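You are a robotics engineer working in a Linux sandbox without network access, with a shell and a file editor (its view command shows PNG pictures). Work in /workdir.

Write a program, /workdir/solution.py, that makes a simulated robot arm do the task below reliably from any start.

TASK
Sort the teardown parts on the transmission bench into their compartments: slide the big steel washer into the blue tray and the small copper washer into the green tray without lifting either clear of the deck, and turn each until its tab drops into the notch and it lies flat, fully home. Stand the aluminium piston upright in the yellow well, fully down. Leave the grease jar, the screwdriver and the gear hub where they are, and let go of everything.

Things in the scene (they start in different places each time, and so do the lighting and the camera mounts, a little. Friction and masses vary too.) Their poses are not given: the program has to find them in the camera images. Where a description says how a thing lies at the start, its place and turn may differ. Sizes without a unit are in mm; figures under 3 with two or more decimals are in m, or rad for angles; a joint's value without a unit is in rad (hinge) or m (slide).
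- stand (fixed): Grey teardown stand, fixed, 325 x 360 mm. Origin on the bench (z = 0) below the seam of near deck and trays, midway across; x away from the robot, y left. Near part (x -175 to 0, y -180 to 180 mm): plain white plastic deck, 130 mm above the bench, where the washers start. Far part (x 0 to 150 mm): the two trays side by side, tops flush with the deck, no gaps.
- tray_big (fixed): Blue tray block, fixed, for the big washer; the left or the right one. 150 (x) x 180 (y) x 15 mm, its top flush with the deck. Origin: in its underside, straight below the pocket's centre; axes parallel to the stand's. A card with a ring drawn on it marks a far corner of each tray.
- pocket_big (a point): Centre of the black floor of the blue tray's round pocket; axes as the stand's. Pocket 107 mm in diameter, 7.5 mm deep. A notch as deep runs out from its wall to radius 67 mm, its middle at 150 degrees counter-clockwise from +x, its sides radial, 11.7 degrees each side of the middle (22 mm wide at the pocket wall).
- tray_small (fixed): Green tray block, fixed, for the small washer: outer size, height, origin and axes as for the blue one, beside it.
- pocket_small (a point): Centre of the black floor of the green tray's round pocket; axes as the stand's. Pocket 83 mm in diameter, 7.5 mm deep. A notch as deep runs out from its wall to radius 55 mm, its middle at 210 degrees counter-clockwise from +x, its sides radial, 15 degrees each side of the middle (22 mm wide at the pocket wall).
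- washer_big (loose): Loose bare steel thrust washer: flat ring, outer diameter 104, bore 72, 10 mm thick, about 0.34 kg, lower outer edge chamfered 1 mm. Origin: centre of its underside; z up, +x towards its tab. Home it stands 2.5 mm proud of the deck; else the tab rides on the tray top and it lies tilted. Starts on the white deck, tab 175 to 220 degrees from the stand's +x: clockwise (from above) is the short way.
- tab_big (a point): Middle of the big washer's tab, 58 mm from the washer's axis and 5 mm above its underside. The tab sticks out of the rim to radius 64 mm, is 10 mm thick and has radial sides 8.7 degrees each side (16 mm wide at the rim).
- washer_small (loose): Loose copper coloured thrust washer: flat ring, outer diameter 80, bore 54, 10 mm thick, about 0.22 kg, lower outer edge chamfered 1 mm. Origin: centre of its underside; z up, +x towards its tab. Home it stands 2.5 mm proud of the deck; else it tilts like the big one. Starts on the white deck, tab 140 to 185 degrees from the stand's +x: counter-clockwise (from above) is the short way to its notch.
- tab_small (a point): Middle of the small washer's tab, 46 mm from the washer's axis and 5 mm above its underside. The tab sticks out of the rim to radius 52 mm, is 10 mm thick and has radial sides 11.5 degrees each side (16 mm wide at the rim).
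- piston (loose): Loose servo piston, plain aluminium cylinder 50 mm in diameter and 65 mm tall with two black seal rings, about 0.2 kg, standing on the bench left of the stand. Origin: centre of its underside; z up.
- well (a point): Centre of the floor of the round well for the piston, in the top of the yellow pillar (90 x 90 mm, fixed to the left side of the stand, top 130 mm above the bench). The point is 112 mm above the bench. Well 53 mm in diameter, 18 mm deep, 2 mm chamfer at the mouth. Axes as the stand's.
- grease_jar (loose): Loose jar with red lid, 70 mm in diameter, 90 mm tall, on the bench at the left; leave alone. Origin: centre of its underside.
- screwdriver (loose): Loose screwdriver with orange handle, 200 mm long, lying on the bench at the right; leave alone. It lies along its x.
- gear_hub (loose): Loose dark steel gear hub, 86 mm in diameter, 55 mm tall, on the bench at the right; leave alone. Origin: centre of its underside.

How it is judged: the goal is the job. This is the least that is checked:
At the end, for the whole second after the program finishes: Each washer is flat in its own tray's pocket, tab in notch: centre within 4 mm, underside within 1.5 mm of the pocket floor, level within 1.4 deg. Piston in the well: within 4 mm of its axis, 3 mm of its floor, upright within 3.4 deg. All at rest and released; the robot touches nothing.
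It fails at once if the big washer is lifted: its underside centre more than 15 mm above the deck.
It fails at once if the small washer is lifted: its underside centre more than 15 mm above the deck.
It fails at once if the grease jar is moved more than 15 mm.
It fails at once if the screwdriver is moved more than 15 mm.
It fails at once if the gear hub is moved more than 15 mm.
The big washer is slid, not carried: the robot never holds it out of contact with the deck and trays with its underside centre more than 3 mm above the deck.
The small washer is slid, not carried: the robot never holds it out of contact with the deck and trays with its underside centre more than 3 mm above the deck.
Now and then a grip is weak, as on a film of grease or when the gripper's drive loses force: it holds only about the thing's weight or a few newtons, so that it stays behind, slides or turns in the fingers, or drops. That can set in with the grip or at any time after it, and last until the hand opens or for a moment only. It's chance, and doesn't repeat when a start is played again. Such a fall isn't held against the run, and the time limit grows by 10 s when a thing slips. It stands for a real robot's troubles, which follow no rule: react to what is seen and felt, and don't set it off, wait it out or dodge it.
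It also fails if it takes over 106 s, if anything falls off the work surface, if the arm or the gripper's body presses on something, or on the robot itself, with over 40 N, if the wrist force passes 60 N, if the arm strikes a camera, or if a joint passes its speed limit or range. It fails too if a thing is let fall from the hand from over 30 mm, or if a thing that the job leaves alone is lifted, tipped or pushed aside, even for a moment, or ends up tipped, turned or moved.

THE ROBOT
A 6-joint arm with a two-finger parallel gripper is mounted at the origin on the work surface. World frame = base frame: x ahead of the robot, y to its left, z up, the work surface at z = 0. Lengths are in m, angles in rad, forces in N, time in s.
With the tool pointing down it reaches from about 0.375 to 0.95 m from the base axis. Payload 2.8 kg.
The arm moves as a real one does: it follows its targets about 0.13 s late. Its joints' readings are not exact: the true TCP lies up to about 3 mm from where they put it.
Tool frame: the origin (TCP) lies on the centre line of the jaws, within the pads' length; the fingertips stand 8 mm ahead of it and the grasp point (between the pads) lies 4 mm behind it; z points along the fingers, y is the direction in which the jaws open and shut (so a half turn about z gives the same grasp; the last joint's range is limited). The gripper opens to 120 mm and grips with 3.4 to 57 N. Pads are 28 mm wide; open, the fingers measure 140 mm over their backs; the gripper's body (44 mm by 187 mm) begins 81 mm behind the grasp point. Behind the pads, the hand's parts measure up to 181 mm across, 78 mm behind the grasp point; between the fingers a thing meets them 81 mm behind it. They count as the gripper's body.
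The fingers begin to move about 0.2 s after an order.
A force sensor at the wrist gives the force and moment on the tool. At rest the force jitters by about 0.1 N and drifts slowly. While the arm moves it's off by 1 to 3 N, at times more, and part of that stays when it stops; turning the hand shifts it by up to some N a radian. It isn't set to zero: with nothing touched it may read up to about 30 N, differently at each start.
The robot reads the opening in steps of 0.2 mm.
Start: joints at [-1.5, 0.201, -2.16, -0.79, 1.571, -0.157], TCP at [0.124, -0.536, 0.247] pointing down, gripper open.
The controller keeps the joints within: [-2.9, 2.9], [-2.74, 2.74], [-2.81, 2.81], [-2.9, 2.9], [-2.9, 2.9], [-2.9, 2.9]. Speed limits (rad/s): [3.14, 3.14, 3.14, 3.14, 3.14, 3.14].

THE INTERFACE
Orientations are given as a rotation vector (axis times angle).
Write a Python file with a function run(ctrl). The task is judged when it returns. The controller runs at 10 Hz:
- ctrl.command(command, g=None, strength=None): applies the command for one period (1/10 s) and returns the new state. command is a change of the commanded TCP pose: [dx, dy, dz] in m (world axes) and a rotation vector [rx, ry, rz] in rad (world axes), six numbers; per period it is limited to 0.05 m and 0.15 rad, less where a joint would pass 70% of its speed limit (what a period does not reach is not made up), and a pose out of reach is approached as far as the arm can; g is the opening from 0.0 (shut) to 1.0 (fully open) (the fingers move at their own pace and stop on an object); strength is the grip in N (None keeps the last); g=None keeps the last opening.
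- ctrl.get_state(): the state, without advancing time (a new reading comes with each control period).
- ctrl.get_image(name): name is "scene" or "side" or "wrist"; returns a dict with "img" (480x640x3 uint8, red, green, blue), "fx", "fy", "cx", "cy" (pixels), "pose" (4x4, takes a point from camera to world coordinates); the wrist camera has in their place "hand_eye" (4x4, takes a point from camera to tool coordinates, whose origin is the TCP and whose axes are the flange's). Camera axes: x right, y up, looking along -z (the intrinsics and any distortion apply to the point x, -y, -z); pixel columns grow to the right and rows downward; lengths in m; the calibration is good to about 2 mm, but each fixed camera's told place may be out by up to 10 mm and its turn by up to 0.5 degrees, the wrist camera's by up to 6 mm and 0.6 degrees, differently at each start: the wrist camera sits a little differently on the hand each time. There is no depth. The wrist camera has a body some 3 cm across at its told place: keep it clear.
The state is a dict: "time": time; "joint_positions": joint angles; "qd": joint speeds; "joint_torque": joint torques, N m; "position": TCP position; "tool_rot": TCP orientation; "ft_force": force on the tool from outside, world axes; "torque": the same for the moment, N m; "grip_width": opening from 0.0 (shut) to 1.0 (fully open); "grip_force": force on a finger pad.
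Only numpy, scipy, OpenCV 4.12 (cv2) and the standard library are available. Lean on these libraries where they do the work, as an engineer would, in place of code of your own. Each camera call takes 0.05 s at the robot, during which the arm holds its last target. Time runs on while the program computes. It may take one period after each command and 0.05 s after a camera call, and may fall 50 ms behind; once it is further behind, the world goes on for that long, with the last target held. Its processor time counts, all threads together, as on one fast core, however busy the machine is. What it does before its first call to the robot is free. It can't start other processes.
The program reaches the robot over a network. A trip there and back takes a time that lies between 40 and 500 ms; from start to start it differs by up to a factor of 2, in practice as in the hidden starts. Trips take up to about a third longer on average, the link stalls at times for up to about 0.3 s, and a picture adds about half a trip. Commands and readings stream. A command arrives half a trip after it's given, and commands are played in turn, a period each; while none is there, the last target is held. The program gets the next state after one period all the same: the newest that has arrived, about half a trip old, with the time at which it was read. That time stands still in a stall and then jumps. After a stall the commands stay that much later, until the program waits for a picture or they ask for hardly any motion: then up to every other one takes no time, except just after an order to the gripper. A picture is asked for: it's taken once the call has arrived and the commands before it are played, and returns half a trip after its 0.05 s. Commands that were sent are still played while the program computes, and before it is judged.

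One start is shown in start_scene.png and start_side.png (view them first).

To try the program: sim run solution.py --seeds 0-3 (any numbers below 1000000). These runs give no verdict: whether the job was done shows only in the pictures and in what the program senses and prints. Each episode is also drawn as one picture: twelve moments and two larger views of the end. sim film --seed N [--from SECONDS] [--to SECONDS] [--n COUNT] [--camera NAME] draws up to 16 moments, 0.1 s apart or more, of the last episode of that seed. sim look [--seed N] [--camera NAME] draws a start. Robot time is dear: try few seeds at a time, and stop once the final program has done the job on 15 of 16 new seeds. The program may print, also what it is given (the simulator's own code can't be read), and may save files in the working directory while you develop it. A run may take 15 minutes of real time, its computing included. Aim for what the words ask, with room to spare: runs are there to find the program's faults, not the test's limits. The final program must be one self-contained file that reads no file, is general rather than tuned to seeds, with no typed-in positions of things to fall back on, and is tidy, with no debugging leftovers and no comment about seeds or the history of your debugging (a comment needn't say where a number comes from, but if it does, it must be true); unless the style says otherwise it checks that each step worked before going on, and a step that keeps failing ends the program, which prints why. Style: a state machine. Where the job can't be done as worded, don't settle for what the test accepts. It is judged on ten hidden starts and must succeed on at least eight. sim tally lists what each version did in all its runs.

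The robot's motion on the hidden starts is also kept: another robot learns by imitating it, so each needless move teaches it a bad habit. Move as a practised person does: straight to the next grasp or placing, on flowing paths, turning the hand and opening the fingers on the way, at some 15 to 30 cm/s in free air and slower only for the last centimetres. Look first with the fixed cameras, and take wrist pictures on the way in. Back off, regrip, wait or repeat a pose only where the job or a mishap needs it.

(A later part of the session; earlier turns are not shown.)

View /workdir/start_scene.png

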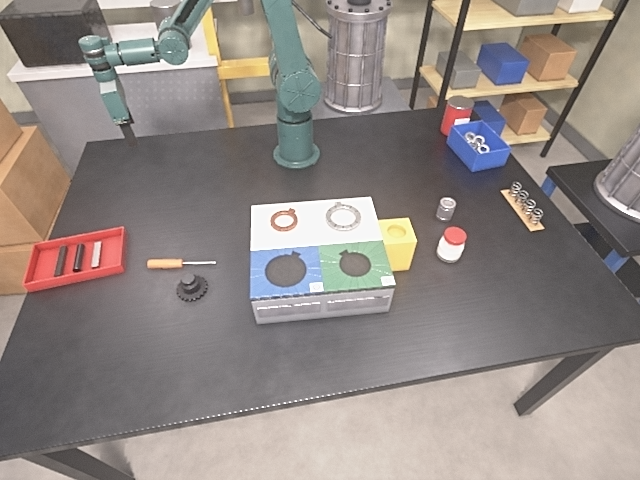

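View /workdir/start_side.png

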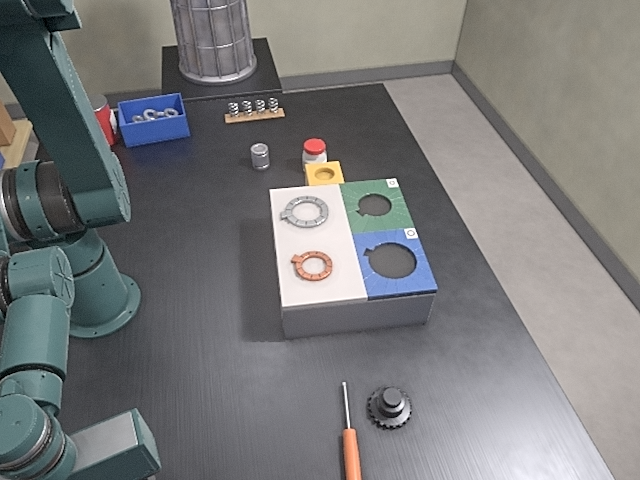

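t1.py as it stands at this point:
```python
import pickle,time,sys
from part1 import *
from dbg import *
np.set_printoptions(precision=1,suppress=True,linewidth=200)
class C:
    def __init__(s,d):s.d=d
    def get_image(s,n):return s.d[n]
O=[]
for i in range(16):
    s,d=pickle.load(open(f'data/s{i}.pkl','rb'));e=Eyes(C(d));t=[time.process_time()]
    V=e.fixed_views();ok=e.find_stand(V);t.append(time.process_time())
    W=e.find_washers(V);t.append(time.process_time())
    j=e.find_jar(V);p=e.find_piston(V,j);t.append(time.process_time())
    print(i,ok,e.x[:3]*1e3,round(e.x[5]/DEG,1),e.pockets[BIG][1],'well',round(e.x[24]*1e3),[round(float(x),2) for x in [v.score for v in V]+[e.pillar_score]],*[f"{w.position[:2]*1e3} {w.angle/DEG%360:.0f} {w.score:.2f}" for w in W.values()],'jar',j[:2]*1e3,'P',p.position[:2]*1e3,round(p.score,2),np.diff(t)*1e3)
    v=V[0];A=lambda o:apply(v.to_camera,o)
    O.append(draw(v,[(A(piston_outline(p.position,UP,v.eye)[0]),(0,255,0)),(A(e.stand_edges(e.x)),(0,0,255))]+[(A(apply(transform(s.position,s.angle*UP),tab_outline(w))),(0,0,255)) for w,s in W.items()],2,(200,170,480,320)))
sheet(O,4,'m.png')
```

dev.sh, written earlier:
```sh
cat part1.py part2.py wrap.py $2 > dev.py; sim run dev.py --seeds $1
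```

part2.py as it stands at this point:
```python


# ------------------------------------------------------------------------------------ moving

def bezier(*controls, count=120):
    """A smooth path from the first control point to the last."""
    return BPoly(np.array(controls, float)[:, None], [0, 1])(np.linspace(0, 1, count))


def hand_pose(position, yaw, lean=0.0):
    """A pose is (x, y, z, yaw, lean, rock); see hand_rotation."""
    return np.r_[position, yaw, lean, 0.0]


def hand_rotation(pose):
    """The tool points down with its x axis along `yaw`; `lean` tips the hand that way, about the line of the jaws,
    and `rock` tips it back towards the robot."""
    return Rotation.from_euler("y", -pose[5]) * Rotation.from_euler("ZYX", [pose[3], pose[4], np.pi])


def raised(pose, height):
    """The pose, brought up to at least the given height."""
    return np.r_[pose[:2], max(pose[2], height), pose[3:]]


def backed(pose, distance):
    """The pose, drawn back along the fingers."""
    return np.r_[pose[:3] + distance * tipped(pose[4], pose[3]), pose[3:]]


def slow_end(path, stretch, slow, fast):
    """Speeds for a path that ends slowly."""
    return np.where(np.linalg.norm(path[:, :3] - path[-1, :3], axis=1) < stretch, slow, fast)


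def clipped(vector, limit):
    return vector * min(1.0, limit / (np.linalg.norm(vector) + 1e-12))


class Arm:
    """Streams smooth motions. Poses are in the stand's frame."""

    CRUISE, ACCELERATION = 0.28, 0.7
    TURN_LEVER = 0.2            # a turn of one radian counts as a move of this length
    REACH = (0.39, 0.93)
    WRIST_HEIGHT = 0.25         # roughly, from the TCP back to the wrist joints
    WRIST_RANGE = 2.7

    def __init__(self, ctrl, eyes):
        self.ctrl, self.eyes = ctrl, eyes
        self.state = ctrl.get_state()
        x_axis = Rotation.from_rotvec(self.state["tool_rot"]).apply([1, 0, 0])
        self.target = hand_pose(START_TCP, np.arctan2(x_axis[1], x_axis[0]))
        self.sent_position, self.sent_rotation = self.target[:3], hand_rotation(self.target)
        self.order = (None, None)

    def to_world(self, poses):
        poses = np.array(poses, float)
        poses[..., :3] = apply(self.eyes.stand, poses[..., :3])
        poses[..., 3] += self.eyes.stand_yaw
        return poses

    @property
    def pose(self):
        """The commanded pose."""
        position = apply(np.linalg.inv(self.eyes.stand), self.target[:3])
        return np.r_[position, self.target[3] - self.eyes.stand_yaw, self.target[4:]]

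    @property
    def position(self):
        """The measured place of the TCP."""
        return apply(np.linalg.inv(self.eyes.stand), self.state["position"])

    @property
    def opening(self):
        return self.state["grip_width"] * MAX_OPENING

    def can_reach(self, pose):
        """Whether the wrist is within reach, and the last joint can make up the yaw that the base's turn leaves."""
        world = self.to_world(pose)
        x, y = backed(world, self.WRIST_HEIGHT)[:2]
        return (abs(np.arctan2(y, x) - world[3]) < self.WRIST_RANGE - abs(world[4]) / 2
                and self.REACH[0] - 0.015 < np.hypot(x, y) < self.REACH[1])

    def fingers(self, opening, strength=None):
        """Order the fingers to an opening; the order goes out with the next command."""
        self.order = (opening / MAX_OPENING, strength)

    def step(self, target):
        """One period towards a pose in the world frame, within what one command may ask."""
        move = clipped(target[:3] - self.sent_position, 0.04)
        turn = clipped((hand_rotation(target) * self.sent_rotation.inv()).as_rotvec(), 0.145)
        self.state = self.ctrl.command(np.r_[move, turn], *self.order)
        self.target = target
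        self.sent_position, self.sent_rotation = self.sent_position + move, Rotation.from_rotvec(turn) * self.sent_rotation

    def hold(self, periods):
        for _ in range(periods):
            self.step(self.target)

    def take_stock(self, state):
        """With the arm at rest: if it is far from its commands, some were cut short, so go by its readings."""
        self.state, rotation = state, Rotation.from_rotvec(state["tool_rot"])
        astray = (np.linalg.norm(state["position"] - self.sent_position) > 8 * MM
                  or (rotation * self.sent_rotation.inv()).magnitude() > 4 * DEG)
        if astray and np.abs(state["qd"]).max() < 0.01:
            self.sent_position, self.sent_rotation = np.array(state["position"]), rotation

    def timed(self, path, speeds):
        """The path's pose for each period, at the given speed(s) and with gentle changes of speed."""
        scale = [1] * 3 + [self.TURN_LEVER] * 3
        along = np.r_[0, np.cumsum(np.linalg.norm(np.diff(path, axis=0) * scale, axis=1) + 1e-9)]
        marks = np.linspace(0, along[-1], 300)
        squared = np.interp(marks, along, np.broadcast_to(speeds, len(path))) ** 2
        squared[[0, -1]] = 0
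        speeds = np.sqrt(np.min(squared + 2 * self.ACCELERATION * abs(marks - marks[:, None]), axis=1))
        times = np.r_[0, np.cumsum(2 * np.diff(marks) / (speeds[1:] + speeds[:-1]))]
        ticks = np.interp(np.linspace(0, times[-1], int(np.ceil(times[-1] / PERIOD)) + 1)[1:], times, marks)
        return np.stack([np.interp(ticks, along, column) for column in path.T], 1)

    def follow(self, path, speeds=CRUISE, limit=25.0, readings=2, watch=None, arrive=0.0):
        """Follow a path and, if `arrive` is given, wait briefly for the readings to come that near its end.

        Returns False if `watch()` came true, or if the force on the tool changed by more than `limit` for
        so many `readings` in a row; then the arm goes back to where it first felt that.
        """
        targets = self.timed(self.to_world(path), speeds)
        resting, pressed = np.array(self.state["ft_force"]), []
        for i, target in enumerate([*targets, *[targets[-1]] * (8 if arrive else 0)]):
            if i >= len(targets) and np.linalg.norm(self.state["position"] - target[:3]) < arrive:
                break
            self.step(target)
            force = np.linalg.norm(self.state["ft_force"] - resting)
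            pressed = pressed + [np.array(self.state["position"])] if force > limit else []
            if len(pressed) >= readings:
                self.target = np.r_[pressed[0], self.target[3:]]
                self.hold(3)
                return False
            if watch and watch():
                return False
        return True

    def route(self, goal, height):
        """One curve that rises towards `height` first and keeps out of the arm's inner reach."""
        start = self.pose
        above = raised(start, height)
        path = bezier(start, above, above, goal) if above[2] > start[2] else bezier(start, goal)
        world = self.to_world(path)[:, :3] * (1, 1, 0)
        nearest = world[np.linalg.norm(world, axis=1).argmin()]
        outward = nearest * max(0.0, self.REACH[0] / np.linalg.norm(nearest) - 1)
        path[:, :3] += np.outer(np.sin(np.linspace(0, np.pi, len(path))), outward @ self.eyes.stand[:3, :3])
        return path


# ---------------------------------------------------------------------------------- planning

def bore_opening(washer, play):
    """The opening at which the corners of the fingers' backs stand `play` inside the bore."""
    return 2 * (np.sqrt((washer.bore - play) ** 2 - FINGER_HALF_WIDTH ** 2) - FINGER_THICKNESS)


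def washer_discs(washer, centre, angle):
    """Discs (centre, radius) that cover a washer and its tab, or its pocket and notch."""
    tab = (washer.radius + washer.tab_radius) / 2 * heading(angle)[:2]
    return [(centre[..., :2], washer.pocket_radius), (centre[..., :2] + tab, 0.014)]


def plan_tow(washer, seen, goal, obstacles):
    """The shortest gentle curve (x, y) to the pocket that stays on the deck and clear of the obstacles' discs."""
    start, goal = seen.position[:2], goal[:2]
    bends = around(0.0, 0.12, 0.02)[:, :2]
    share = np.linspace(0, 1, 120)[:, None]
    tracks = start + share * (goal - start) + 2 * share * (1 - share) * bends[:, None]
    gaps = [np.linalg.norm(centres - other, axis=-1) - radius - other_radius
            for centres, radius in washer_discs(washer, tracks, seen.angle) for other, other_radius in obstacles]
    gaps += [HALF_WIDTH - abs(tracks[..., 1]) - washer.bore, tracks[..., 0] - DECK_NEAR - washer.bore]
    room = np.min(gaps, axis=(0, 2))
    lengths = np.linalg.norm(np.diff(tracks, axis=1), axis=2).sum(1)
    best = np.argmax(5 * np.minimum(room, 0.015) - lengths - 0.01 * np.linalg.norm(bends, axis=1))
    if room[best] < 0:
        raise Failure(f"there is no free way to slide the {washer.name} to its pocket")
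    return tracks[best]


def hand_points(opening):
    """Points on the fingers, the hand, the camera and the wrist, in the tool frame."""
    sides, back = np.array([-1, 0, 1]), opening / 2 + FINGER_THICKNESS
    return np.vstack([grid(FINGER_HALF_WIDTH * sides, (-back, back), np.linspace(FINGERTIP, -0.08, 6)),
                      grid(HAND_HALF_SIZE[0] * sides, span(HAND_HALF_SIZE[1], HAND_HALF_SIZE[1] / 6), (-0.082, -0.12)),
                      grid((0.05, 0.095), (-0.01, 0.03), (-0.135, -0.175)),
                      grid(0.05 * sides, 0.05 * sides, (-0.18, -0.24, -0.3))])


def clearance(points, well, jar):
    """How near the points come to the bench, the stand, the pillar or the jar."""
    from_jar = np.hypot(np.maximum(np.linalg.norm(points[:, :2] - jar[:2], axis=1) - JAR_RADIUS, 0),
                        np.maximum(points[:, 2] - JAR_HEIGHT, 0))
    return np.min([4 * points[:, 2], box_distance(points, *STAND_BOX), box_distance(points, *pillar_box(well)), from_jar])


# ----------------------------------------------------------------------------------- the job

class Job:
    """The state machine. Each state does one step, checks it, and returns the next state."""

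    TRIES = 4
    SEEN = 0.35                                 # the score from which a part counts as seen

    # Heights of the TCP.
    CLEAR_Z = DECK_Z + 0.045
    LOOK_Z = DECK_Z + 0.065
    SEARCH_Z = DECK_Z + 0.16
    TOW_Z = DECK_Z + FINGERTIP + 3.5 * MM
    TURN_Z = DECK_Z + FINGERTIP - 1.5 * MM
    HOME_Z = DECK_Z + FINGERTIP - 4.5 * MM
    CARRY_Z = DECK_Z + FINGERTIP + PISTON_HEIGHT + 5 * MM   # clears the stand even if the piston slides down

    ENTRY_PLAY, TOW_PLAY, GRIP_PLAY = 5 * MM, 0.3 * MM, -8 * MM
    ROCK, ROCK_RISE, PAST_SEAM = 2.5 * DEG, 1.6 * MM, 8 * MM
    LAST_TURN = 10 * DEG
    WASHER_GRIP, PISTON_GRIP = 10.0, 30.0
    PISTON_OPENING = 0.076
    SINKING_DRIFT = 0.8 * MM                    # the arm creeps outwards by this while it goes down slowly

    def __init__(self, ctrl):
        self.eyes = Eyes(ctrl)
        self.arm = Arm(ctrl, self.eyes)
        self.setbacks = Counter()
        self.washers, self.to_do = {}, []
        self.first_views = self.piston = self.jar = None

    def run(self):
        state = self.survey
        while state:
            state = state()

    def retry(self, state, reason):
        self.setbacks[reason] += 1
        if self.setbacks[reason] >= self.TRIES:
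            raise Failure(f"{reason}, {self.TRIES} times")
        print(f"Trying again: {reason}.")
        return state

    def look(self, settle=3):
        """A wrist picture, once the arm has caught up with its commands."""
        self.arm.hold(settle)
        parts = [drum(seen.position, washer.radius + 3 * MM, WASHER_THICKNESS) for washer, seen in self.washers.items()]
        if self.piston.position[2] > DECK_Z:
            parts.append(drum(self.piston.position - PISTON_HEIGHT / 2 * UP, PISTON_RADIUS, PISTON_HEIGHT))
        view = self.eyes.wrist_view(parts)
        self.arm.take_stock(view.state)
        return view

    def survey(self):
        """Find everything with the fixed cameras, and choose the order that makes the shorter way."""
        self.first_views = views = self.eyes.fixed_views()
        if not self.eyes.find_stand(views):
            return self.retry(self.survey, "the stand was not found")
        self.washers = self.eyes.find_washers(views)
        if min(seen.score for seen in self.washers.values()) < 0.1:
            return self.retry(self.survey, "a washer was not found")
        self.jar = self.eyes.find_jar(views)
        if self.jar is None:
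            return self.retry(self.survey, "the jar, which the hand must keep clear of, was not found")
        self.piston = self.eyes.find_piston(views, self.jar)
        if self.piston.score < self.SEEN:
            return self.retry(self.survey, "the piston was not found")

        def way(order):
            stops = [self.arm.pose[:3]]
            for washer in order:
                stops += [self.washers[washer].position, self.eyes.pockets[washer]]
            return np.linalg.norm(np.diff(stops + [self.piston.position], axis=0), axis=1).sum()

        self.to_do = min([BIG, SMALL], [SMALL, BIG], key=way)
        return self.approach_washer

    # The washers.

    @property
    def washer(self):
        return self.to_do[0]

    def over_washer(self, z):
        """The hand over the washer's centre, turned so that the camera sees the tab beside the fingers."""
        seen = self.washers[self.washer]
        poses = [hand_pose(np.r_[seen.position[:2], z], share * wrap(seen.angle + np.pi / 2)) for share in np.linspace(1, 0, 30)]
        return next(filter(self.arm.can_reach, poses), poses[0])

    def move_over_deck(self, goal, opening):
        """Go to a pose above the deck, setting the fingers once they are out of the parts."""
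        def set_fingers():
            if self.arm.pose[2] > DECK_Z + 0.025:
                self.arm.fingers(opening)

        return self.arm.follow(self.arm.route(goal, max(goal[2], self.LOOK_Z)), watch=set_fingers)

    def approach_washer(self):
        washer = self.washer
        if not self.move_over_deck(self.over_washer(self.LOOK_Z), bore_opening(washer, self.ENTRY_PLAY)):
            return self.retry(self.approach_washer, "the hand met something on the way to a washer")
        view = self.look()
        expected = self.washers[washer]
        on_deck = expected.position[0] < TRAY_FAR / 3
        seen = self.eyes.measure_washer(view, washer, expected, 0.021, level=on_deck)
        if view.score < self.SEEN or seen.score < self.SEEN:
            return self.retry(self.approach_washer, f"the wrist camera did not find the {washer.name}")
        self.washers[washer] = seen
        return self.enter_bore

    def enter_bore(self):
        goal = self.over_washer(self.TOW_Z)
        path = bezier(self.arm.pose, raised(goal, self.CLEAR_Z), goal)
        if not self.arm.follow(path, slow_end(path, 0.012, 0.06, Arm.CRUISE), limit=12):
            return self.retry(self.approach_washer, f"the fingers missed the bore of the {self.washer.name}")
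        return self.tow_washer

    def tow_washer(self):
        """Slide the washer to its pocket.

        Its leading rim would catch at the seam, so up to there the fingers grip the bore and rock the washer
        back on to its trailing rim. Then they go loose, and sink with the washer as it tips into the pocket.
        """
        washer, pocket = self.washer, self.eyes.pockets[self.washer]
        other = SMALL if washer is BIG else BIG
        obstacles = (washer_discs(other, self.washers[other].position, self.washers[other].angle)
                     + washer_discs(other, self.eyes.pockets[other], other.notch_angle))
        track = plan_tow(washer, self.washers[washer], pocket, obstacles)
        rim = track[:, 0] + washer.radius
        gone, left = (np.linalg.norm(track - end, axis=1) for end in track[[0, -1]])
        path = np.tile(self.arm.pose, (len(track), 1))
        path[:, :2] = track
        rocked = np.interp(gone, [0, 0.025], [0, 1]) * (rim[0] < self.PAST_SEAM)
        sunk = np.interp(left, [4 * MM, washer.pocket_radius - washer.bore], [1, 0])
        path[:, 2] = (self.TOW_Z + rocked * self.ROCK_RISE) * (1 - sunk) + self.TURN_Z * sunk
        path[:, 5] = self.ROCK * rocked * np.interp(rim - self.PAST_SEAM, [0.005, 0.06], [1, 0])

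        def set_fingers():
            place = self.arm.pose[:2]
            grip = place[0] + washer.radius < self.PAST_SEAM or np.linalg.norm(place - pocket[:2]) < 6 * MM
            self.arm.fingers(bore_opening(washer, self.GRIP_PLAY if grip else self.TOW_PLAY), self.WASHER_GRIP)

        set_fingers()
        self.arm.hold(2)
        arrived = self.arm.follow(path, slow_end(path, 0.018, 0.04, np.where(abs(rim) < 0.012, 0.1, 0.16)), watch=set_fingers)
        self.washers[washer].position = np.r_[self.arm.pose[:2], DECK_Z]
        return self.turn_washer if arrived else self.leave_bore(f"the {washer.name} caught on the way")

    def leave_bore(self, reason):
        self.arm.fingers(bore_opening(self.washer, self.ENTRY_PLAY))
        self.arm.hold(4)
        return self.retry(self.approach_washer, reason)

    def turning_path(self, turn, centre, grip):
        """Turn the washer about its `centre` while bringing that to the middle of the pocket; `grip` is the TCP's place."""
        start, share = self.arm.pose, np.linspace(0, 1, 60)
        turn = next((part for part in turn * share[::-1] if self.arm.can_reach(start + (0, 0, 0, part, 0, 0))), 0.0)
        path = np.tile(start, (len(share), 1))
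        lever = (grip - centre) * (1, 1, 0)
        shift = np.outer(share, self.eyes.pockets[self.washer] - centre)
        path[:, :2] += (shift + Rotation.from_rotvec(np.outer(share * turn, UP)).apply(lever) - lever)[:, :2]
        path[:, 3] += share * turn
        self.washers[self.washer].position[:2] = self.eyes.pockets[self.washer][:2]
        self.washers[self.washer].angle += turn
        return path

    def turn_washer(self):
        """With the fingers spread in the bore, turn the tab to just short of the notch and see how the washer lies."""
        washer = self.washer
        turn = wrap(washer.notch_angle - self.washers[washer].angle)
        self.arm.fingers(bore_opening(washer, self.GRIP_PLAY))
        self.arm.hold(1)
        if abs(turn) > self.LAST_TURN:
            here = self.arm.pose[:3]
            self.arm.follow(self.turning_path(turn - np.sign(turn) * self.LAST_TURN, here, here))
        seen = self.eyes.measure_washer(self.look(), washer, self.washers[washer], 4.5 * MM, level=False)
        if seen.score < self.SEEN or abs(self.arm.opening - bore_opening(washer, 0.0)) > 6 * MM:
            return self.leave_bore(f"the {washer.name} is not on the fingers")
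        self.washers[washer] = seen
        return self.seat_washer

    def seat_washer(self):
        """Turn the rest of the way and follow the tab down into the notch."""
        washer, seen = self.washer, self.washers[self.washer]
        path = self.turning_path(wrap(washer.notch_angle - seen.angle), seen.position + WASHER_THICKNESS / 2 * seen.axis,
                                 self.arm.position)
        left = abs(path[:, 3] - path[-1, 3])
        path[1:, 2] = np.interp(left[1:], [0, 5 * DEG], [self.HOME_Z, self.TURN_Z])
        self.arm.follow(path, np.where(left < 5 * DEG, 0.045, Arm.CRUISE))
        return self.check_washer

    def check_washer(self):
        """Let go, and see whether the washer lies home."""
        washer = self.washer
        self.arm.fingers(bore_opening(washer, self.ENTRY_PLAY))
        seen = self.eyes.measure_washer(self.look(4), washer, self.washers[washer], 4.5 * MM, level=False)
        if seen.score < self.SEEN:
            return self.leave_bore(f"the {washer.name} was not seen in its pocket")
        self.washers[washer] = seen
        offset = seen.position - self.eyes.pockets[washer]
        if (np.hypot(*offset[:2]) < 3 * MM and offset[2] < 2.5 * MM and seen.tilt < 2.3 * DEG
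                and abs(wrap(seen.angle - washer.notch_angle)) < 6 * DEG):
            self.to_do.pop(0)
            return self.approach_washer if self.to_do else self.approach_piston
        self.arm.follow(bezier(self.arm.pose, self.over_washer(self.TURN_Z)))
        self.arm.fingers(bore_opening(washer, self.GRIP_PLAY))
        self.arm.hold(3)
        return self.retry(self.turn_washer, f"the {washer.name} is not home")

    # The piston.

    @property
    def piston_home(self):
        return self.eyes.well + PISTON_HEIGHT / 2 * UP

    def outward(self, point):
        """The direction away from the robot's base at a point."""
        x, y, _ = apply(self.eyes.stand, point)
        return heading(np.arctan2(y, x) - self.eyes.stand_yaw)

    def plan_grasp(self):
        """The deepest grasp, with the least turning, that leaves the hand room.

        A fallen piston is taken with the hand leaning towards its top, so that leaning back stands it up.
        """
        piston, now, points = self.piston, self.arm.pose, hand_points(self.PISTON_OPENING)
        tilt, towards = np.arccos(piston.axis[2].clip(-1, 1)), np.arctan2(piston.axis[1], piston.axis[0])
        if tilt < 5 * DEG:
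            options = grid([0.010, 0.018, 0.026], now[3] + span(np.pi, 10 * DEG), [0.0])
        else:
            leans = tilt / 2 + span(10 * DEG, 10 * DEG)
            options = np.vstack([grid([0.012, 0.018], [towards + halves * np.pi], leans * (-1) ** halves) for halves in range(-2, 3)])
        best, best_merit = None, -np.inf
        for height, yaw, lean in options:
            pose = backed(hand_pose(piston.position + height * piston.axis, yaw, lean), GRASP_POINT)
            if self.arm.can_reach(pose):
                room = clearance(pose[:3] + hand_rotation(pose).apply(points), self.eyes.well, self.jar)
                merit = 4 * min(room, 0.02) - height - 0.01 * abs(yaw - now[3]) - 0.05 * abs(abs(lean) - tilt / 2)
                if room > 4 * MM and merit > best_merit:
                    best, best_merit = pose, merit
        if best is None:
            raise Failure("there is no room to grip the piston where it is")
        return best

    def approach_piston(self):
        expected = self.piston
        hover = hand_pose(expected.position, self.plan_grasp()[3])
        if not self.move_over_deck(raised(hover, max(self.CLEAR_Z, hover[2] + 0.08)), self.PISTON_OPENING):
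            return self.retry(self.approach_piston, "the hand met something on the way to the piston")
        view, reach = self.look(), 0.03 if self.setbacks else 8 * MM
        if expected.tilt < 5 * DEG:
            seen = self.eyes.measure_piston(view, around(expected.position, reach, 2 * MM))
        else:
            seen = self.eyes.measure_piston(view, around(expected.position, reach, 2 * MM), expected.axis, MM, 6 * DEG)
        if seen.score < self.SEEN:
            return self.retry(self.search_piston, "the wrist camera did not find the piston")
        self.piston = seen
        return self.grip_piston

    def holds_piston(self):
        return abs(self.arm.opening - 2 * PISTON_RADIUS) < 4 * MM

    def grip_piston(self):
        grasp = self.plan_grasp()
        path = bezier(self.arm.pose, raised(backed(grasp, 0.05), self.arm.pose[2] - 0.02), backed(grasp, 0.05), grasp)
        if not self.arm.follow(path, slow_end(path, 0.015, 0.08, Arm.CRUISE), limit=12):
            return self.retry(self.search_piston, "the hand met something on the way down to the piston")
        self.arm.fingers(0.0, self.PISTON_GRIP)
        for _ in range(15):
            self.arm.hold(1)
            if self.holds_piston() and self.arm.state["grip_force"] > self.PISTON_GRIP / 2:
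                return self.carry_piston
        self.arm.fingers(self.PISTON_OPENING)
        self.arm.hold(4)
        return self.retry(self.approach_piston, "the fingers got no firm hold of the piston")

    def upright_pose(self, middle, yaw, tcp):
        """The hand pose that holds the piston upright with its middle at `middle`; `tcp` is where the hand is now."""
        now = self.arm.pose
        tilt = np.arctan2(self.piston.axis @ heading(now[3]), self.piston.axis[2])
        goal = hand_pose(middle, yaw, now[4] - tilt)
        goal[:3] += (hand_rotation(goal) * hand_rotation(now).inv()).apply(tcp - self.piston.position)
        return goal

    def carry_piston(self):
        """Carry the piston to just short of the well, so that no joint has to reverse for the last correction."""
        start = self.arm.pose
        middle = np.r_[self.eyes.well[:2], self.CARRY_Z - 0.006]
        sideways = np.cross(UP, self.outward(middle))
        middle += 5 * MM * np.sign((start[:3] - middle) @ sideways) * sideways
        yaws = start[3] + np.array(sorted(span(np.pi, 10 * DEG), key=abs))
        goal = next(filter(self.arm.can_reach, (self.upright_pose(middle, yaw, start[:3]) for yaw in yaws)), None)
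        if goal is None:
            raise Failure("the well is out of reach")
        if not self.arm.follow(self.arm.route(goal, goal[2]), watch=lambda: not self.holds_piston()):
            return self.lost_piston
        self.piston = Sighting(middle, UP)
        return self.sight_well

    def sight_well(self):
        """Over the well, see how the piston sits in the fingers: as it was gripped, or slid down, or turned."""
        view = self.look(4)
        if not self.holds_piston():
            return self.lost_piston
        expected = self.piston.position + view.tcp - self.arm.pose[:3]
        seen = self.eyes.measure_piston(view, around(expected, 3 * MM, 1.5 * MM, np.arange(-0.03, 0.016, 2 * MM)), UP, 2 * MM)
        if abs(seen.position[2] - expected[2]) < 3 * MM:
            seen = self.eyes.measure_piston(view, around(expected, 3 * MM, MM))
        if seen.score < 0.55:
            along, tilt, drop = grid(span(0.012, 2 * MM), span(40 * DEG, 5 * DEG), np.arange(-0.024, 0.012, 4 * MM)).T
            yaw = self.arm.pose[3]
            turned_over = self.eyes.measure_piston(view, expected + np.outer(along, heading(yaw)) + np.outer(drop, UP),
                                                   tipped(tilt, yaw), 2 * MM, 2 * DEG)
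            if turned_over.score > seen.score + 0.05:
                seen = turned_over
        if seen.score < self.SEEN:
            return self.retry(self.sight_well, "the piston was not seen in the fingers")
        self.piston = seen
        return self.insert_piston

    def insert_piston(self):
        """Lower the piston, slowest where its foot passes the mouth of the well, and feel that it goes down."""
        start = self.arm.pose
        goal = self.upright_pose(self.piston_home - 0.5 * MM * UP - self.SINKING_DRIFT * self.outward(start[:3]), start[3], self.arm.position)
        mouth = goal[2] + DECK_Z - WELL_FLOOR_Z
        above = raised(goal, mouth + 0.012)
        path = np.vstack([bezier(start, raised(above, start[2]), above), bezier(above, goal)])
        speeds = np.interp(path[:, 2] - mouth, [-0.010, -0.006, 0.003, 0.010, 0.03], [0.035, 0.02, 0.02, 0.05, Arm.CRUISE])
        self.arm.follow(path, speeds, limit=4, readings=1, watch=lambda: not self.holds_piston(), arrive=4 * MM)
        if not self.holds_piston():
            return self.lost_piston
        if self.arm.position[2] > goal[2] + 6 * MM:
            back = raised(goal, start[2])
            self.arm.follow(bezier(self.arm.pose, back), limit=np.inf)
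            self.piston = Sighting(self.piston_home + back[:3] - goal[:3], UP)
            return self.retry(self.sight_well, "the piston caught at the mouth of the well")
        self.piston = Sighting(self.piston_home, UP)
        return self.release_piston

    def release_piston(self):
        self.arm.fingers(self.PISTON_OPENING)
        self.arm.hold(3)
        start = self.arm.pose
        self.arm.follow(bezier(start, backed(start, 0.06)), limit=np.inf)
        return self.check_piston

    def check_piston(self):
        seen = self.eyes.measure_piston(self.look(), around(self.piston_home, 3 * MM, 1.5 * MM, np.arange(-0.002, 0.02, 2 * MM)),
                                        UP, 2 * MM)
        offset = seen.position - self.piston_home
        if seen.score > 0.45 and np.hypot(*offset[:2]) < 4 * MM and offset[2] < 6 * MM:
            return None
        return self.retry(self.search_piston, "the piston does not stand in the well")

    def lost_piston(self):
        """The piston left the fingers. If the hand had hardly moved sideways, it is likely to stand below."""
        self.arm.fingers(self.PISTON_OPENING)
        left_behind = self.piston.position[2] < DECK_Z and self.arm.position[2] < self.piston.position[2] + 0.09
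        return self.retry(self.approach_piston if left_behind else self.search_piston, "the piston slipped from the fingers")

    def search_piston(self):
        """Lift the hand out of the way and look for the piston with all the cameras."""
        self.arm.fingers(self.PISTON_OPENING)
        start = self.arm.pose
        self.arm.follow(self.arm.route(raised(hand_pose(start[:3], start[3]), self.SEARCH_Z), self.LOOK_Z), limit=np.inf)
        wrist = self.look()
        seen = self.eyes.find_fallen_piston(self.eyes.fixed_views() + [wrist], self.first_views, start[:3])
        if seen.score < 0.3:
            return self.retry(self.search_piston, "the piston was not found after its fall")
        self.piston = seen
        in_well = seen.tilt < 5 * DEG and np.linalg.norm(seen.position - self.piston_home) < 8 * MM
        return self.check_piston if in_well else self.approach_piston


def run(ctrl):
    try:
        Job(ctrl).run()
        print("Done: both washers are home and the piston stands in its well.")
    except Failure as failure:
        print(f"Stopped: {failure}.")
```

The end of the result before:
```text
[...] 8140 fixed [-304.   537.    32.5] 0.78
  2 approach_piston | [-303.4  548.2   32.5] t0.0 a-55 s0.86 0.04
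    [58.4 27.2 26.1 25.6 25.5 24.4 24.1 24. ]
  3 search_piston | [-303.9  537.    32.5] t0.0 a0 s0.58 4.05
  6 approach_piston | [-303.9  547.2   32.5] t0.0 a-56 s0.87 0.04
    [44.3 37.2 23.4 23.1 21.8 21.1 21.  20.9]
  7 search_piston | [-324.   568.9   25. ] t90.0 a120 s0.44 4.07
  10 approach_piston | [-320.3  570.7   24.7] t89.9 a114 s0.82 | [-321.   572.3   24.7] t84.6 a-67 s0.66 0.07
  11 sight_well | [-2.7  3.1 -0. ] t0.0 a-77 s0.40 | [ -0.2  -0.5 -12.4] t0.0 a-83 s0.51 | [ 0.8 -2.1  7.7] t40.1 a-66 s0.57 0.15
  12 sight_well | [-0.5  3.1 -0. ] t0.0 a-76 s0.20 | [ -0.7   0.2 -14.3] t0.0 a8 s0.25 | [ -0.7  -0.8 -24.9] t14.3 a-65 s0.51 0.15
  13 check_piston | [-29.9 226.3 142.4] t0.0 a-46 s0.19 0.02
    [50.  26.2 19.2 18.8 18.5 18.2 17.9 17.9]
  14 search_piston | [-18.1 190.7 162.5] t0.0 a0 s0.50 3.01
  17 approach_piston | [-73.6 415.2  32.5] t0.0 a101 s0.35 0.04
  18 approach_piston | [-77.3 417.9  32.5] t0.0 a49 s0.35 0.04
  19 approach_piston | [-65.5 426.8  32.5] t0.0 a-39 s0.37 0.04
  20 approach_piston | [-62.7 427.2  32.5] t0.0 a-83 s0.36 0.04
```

```bash
cd /workdir; python3 - <<'E'
s=open('part2.py').read()
a=s.index('    def approach_piston');b=s.index('    def holds_piston')
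s=s[:a]+'''    def approach_piston(self):
        expected = self.piston
        hover = hand_pose(expected.position + 0.08 * UP, self.plan_grasp()[3])
        if not self.move_over_deck(raised(hover, self.CLEAR_Z), self.PISTON_OPENING):
            return self.retry(self.approach_piston, "the hand met something on the way to the piston")
        view, places = self.look(), around(expected.position, 0.024, 2 * MM)
        if expected.tilt < self.UPRIGHT:
            found = [self.eyes.measure_piston(view, places)]
        else:
            found = [self.eyes.measure_piston(view, places, end * expected.axis, MM, 6 * DEG) for end in (1, -1)]
        if np.linalg.norm(expected.position - self.piston_home) < 0.03:
            found.append(self.eyes.measure_piston(view, *poses_in_well(self.eyes.well), 3 * MM, 6 * DEG))
        seen = max(found, key=lambda sighting: sighting.score)
        if seen.score < self.CONFIRMED:
            return self.retry(self.search_piston, "the wrist camera did not find the piston")
        self.piston = seen
        return self.grip_piston

'''+s[b:]
s=s.replace("                return self.carry_piston\n","                return self.carry_piston if self.piston.tilt < self.UPRIGHT else self.stand_piston\n")
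s=s.replace("if tilt < 5 * DEG:","if piston.tilt < self.UPRIGHT:").replace("seen.tilt < 5 * DEG","seen.tilt < self.UPRIGHT")
a=s.index('    def upright_pose');b=s.index('    def insert_piston')
s=s[:a]+'''    def upright_pose(self, middle, yaw, tcp):
        """The hand pose that holds the piston upright with its middle at `middle`; `tcp` is where the hand is now."""
        now, axis = self.arm.pose, self.piston.axis
        tilt = np.arctan2(axis @ heading(now[3]), axis[2]) if self.piston.tilt > self.UPRIGHT else 0.0
        goal = hand_pose(middle, yaw, now[4] - tilt)
        goal[:3] += (hand_rotation(goal) * hand_rotation(now).inv()).apply(tcp - self.piston.position)
        return goal

    def plan_placing(self, middle, tcp):
        """The upright pose at `middle` that is within reach with the least turning."""
        yaws = self.arm.pose[3] + np.array(sorted(span(np.pi, 10 * DEG), key=abs))
        goal = next(filter(self.arm.can_reach, (self.upright_pose(middle, yaw, tcp) for yaw in yaws)), None)
        if goal is None:
            raise Failure("the arm cannot reach the place for the piston")
        return goal

    def carry_piston(self):
        """Carry the piston to just short of the well, so that no joint has to reverse for the last correction."""
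        start = self.arm.pose[:3]
        middle = np.r_[self.eyes.well[:2], self.CARRY_Z - (start[2] - self.piston.position[2])]
        sideways = np.cross(UP, self.outward(middle))
        middle += 5 * MM * np.sign((start - middle) @ sideways) * sideways
        goal = self.plan_placing(middle, start)
        if not self.arm.follow(self.arm.route(goal, self.CARRY_Z), watch=self.piston_gone):
            return self.interrupted_carry()
        self.piston = Sighting(middle, UP)
        return self.sight_well

    def sight_well(self):
        """Over the well, see how the piston sits in the fingers: as it was gripped, or slid, or turned."""
        view = self.look(4)
        if self.piston_gone():
            return self.lost_piston
        expected, yaw = self.piston.position + view.tcp - self.arm.pose[:3], self.arm.pose[3]
        along, tilt, drop = grid(span(0.012, 2 * MM), span(40 * DEG, 5 * DEG), np.arange(-0.028, 0.012, 4 * MM)).T
        as_gripped = self.eyes.measure_piston(view, around(expected, 3 * MM, MM))
        moved = self.eyes.measure_piston(view, expected + np.outer(along, heading(yaw)) + np.outer(drop, UP),
                                         tipped(tilt, yaw), 2 * MM, 2 * DEG)
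        seen = moved if moved.score > as_gripped.score + 0.08 else as_gripped
        if seen.score < self.SEEN:
            return self.retry(self.stand_piston, "the piston was not seen in the fingers")
        self.piston = seen
        if seen.tilt > self.UPRIGHT:
            return self.retry(self.stand_piston, "the piston has turned in the fingers")
        return self.insert_piston

'''+s[b:]
s=s.replace("watch=lambda: not self.holds_piston()","watch=self.piston_gone").replace("if not self.holds_piston():","if self.piston_gone():").replace("if self.holds_piston() and","if not self.piston_gone() and")
s=s.replace('''    def holds_piston(self):
        return abs(self.arm.opening - 2 * PISTON_RADIUS) < 4 * MM''','''    def piston_gone(self):
        """Whether the opening is other than the piston's width."""
        return abs(self.arm.opening - 2 * PISTON_RADIUS) > 4 * MM''')
a=s.index('    def release_piston');b=s.index('    def check_piston')
s=s[:a]+'''    def let_go(self):
        self.arm.fingers(self.PISTON_OPENING)
        self.arm.hold(3)
        start = self.arm.pose
        self.arm.follow(bezier(start, backed(start, 0.06)), limit=np.inf)

    def release_piston(self):
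        self.let_go()
        return self.check_piston

'''+s[b:]
s=s.replace("if seen.score > 0.45 and","if seen.score > self.SEEN and")
a=s.index('    def lost_piston');b=s.index('def run(ctrl)')
s=s[:a]+'''    # Mishaps with the piston.

    def interrupted_carry(self):
        if self.piston_gone():
            return self.lost_piston
        raise Failure("the piston met something unforeseen on its way")

    def lost_piston(self):
        """The piston left the fingers. If the hand has hardly left the place, it is likely to stand there still."""
        self.arm.fingers(self.PISTON_OPENING)
        left_behind = self.piston.position[2] < DECK_Z and np.linalg.norm(self.arm.position - self.piston.position) < 0.09
        return self.retry(self.approach_piston if left_behind else self.search_piston, "the piston slipped from the fingers")

    def search_piston(self):
        """Lift the hand out of the way and look for the piston with all the cameras."""
        self.arm.fingers(self.PISTON_OPENING)
        start = self.arm.pose
        self.arm.follow(self.arm.route(raised(hand_pose(start[:3], start[3]), self.SEARCH_Z), self.LOOK_Z), limit=np.inf)
        others = [drum(seen.position, washer.radius, WASHER_THICKNESS) for washer, seen in self.washers.items()]
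        seen = self.eyes.find_fallen_piston(self.look(), start[:3], others + [drum(self.jar, JAR_RADIUS, JAR_HEIGHT)])
        if seen.score < 0.3 or np.linalg.norm((seen.position - self.jar)[:2]) < JAR_RADIUS + 0.015:
            return self.retry(self.search_piston, "the piston was not found after its fall")
        self.piston = seen
        in_well = seen.tilt < self.UPRIGHT and np.linalg.norm(seen.position - self.piston_home) < 8 * MM
        return self.check_piston if in_well else self.approach_piston

    def stand_piston(self):
        """Stand a piston that is not upright in the fingers on the empty deck, to take it anew from above."""
        middle = np.array([DECK_NEAR / 2, HALF_WIDTH / 2, DECK_Z + PISTON_HEIGHT / 2])
        goal = self.plan_placing(middle - 2 * MM * UP, self.arm.position)
        above = raised(goal, max(self.CARRY_Z, goal[2] + 0.03))
        if not self.arm.follow(self.arm.route(above, above[2]), watch=self.piston_gone):
            return self.interrupted_carry()
        self.arm.hold(3)
        path = bezier(above, goal)
        self.arm.follow(path, slow_end(path, 0.02, 0.025, 0.06), limit=5, readings=1, arrive=3 * MM)
        self.let_go()
        self.piston = Sighting(middle, UP)
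        return self.approach_piston


'''+s[b:]
s=s.replace('''    SEEN = 0.35                                 # the score from which a part counts as seen
''','''    GLIMPSED, SEEN, CONFIRMED = 0.15, 0.35, 0.5     # scores that a sighting must reach
    UPRIGHT = 4 * DEG
''').replace("self.washers.values()) < 0.1:","self.washers.values()) < self.GLIMPSED:").replace("if self.piston.score < self.SEEN:\n            return self.retry(self.survey","if self.piston.score < self.GLIMPSED:\n            return self.retry(self.survey")
s=s.replace("self.first_views = views = ","views = ").replace("self.first_views = self.piston","self.piston")
s=s.replace('''        hover = hand_pose(expected.position + 0.08 * UP''','''        hover = hand_pose(expected.position + 0.08 * UP''')
open('part2.py','w').write(s)
E
cat > topple.py <<'E'

_carry=Job.carry_piston
def carry_piston(self):
    if getattr(self,'done',0): return _carry(self)
    self.done=True
    s=self.arm.pose;g=s.copy();g[2]+=.004;g[4]=-1.0*(1 if int(self.jar[0]*1e3)%2 else -1)*.9
    self.arm.follow(bezier(s,raised(s,s[2]+.02),g),limit=np.inf);self.arm.hold(2)
    self.arm.fingers(.08);self.arm.hold(6);self.arm.follow(bezier(g,raised(s,.12)),limit=np.inf)
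    return self.search_piston
Job.carry_piston=carry_piston
_ff=Eyes.find_fallen_piston
def ff(self,*a):
    o=_ff(self,*a);print('fallen',o.position*1e3,o.axis*100,round(o.score,2));return o
Eyes.find_fallen_piston=ff
E
python3 t1.py | sed 's/.*jar//'; bash dev.sh 4-9 > o.txt; grep -v "_washer\|drawn\|printed" o.txt | cut -c1-170
```

```text
 [-75. 546.] P [-130.  437.] 0.71 [319.1 174.6 419.9]
 [120. 300.] P [ 26. 345.] 0.43 [481.4 185.5 416.2]
 [-21. 447.] P [-232.  341.] 0.76 [435.7 132.  341.7]
 [ 12. 414.] P [-140.  411.] 0.77 [455.8 171.5 365.4]
 [  3. 363.] P [-162.  265.] 0.27 [479.8 188.1 402. ]
 [ 30. 453.] P [-26. 353.] 0.45 [452.5 233.8 414.6]
 [  0. 471.] P [-134.  535.] 0.83 [426.2 192.5 441.4]
 [-45. 363.] P [-154.  303.] 0.5 [446.3 192.6 400.7]
 [  3. 450.] P [-198.  459.] 0.88 [510.9 183.  475. ]
 [ 66. 456.] P [ -4. 527.] 0.67 [415.8 104.8 283.2]
 [ 12. 459.] P [-156.  431.] 0.73 [485.4 183.9 422.6]
 [-63. 420.] P [-304.  537.] 0.78 [451.8 160.6 414. ]
 [ 87. 279.] P [-130.  323.] 0.54 [415.1 171.7 346.3]
 [-69. 354.] P [-230.  371.] 0.69 [457.  148.1 429.7]
 [ 60. 444.] P [-22. 503.] 0.73 [451.3 161.4 408.1]
 [ 12. 420.] P [-178.  475.] 0.88 [520.2 220.5 429.2]
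seed 4: ran (29.97 s, 0.55 s of it while the program computed)
  peaks (forces smoothed over 0.04 s; joint_speed as a share of its limit): {'wrist_N': 11.2, 'joint_speed': 0.42}
      21.5 approach_piston  rel [-128.5   41.7 -112. ] ang 0.0 tilt 0.0 sc 0.81 tcp-obj [ -2.2  -2.8 141.9] open 76.0 S [582.1  50.8  -1.4] 
      25.2 sight_well  rel [-2.9  5.1 57.1] ang 0.0 tilt 0.0 sc 0.61 tcp-obj [-0.1  0.3  6. ] open 49.6 S [582.   49.9  -1.5] 
      25.3 sight_well  rel [-2.9  4.9 57.5] ang 0.0 tilt 0.6 sc 0.61 tcp-obj [-0.1  0.5  5.6] open 49.6 S [582.   49.9  -1.5] 
      28.5 check_piston  rel [0.2 0.5 0. ] ang 0.0 tilt 0.0 sc 0.54 tcp-obj [-1.6 -1.1 63.5] open 76.0 S [582.2  50.4  -1.1] 
    DONE
    key 12597 H [-1.1 -3.3  2.3] [ 0.2 -0.1  0. ]
seed 5: ran (28.67 s, 0.74 s of it while the program computed)
  peaks (forces smoothed over 0.04 s; joint_speed as a share of its limit): {'wrist_N': 7.73, 'joint_speed': 0.37}
      20.5 approach_piston  rel [   3.2  127.7 -112. ] ang 0.0 tilt 0.0 sc 0.78 tcp-obj [  1.9  -1.8 142.8] open 76.0 S [568.5 -71.3   0.1] 
      24.2 sight_well  rel [-2.9  6.2 57. ] ang 0.0 tilt 0.0 sc 0.63 tcp-obj [0.9 0.5 5.7] open 49.6 S [568.7 -72.7   0.2] 
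      24.2 sight_well  rel [-3.   6.  57.2] ang 0.0 tilt 0.4 sc 0.62 tcp-obj [1.  0.7 5.6] open 49.6 S [568.7 -72.7   0.2] 
      27.3 check_piston  rel [ 1.1  0.9 -1.8] ang 0.0 tilt 0.0 sc 0.67 tcp-obj [-2.1 -0.7 64.7] open 76.0 S [569.3 -72.4   0.6] 
    DONE
    key 44163 H [-2.3 -5.2  0.9] [ 0.  -0.1  0.5]
seed 6: ran (29.62 s, 0.67 s of it while the program computed)
  peaks (forces smoothed over 0.04 s; joint_speed as a share of its limit): {'wrist_N': 11.94, 'joint_speed': 0.34}
      20.4 approach_piston  rel [-107.9  313.2 -112. ] ang 0.0 tilt 0.0 sc 0.90 tcp-obj [  4.1  -3.2 142.1] open 76.0 S [ 579.5 -107.8    1.9] 
      24.9 sight_well  rel [-1.5  4.7 58.2] ang 0.0 tilt 0.0 sc 0.54 tcp-obj [0.4 0.7 6. ] open 49.6 S [ 579.7 -107.8    1.9] 
      25.0 sight_well  rel [-0.3  9.3 42.2] ang 0.0 tilt 2.1 sc 0.49 tcp-obj [-0.8 -3.8 21.9] open 49.6 S [ 579.7 -107.8    1.9] 
      28.2 check_piston  rel [ 0.2 -0.1  0.1] ang 0.0 tilt 0.0 sc 0.59 tcp-obj [-1.6  0.4 63.2] open 76.0 S [ 580.3 -107.3    2.2] 
    DONE
    key 74142 H [-3.2  0.7 -2.8] [ 0.2 -0.2  0.2]
seed 7: ran (29.82 s, 0.59 s of it while the program computed)
  peaks (forces smoothed over 0.04 s; joint_speed as a share of its limit): {'wrist_N': 7.93, 'joint_speed': 0.42}
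      21.6 approach_piston  rel [-122.6   78.7 -112. ] ang 0.0 tilt 0.0 sc 0.81 tcp-obj [ -0.   -2.  142.4] open 76.0 S [593.2  55.1   0.7] 
      25.3 sight_well  rel [-3.1  4.3 57. ] ang 0.0 tilt 0.0 sc 0.59 tcp-obj [-0.2  0.9  6.3] open 49.6 S [593.4  54.3   0.5] 
      25.4 sight_well  rel [-3.   4.5 56.7] ang 0.0 tilt 0.5 sc 0.60 tcp-obj [-0.3  0.7  6.6] open 49.6 S [593.4  54.3   0.5] 
      28.5 check_piston  rel [-0.2  0.3  1.2] ang 0.0 tilt 0.0 sc 0.60 tcp-obj [-1.6  0.1 62.5] open 76.0 S [593.6  54.6   0.8] 
    DONE
    key 21980 H [ 0.9 -0.2 -0.8] [ 0.2 -0.  -0. ]
seed 8: ran (27.82 s, 0.38 s of it while the program computed)
  peaks (forces smoothed over 0.04 s; joint_speed as a share of its limit): {'wrist_N': 15.87, 'joint_speed': 0.31}
      19.1 approach_piston  rel [-173.8  237.  -112. ] ang 0.0 tilt 0.0 sc 0.91 tcp-obj [  6.4  -3.1 142.3] open 76.0 S [597.2 -61.6   0.1] 
      23.2 sight_well  rel [-0.8  5.9 57.1] ang 0.0 tilt 0.0 sc 0.44 tcp-obj [ 0.4 -0.9  5.6] open 49.6 S [596.4 -61.1   0.3] 
      23.3 sight_well  rel [-4.1 -3.9 32.9] ang 0.0 tilt 4.8 sc 0.48 tcp-obj [ 3.8  8.9 29.8] open 49.6 S [596.4 -61.1   0.3] 
      26.4 check_piston  rel [ 0.3 -1.4 -0.8] ang 0.0 tilt 0.0 sc 0.56 tcp-obj [-1.2  0.3 64. ] open 76.0 S [596.7 -60.7   0.7] 
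    DONE
    key 18720 H [ 1.2  0.9 -0.8] [ 0.2 -0.   0.5]
seed 9: ran (32.09 s, 0.69 s of it while the program computed)
  peaks (forces smoothed over 0.04 s; joint_speed as a share of its limit): {'wrist_N': 14.11, 'joint_speed': 0.43}
      19.9 approach_piston  rel [  25.1  302.  -112. ] ang 0.0 tilt 0.0 sc 0.73 tcp-obj [  1.   -0.4 142.1] open 76.0 S [594.  -97.    0.9] 
    Trying again: the piston slipped from the fingers.
      23.2 approach_piston  rel [  28.6  302.3 -112. ] ang 0.0 tilt 0.0 sc 0.75 tcp-obj [ -3.6  -1.  142. ] open 76.0 S [593.9 -97.    0.9] 
      27.5 sight_well  rel [-0.3  3.1 57. ] ang 0.0 tilt 0.0 sc 0.59 tcp-obj [-0.1  2.1  6. ] open 49.6 S [593.2 -97.2   1.1] 
      27.6 sight_well  rel [-0.4  3.1 56.5] ang 0.0 tilt 0.6 sc 0.62 tcp-obj [0.1 2.2 6.6] open 49.6 S [593.2 -97.2   1.1] 
      30.7 check_piston  rel [ 0.6  0.2 -0.2] ang 0.0 tilt 0.0 sc 0.58 tcp-obj [-2.7  1.8 63.5] open 76.0 S [593.8 -96.9   1.6] 
    DONE
    key 15294 H [-3.3  0.1 -1.5] [-0.1  0.   0.3]
6 run
```

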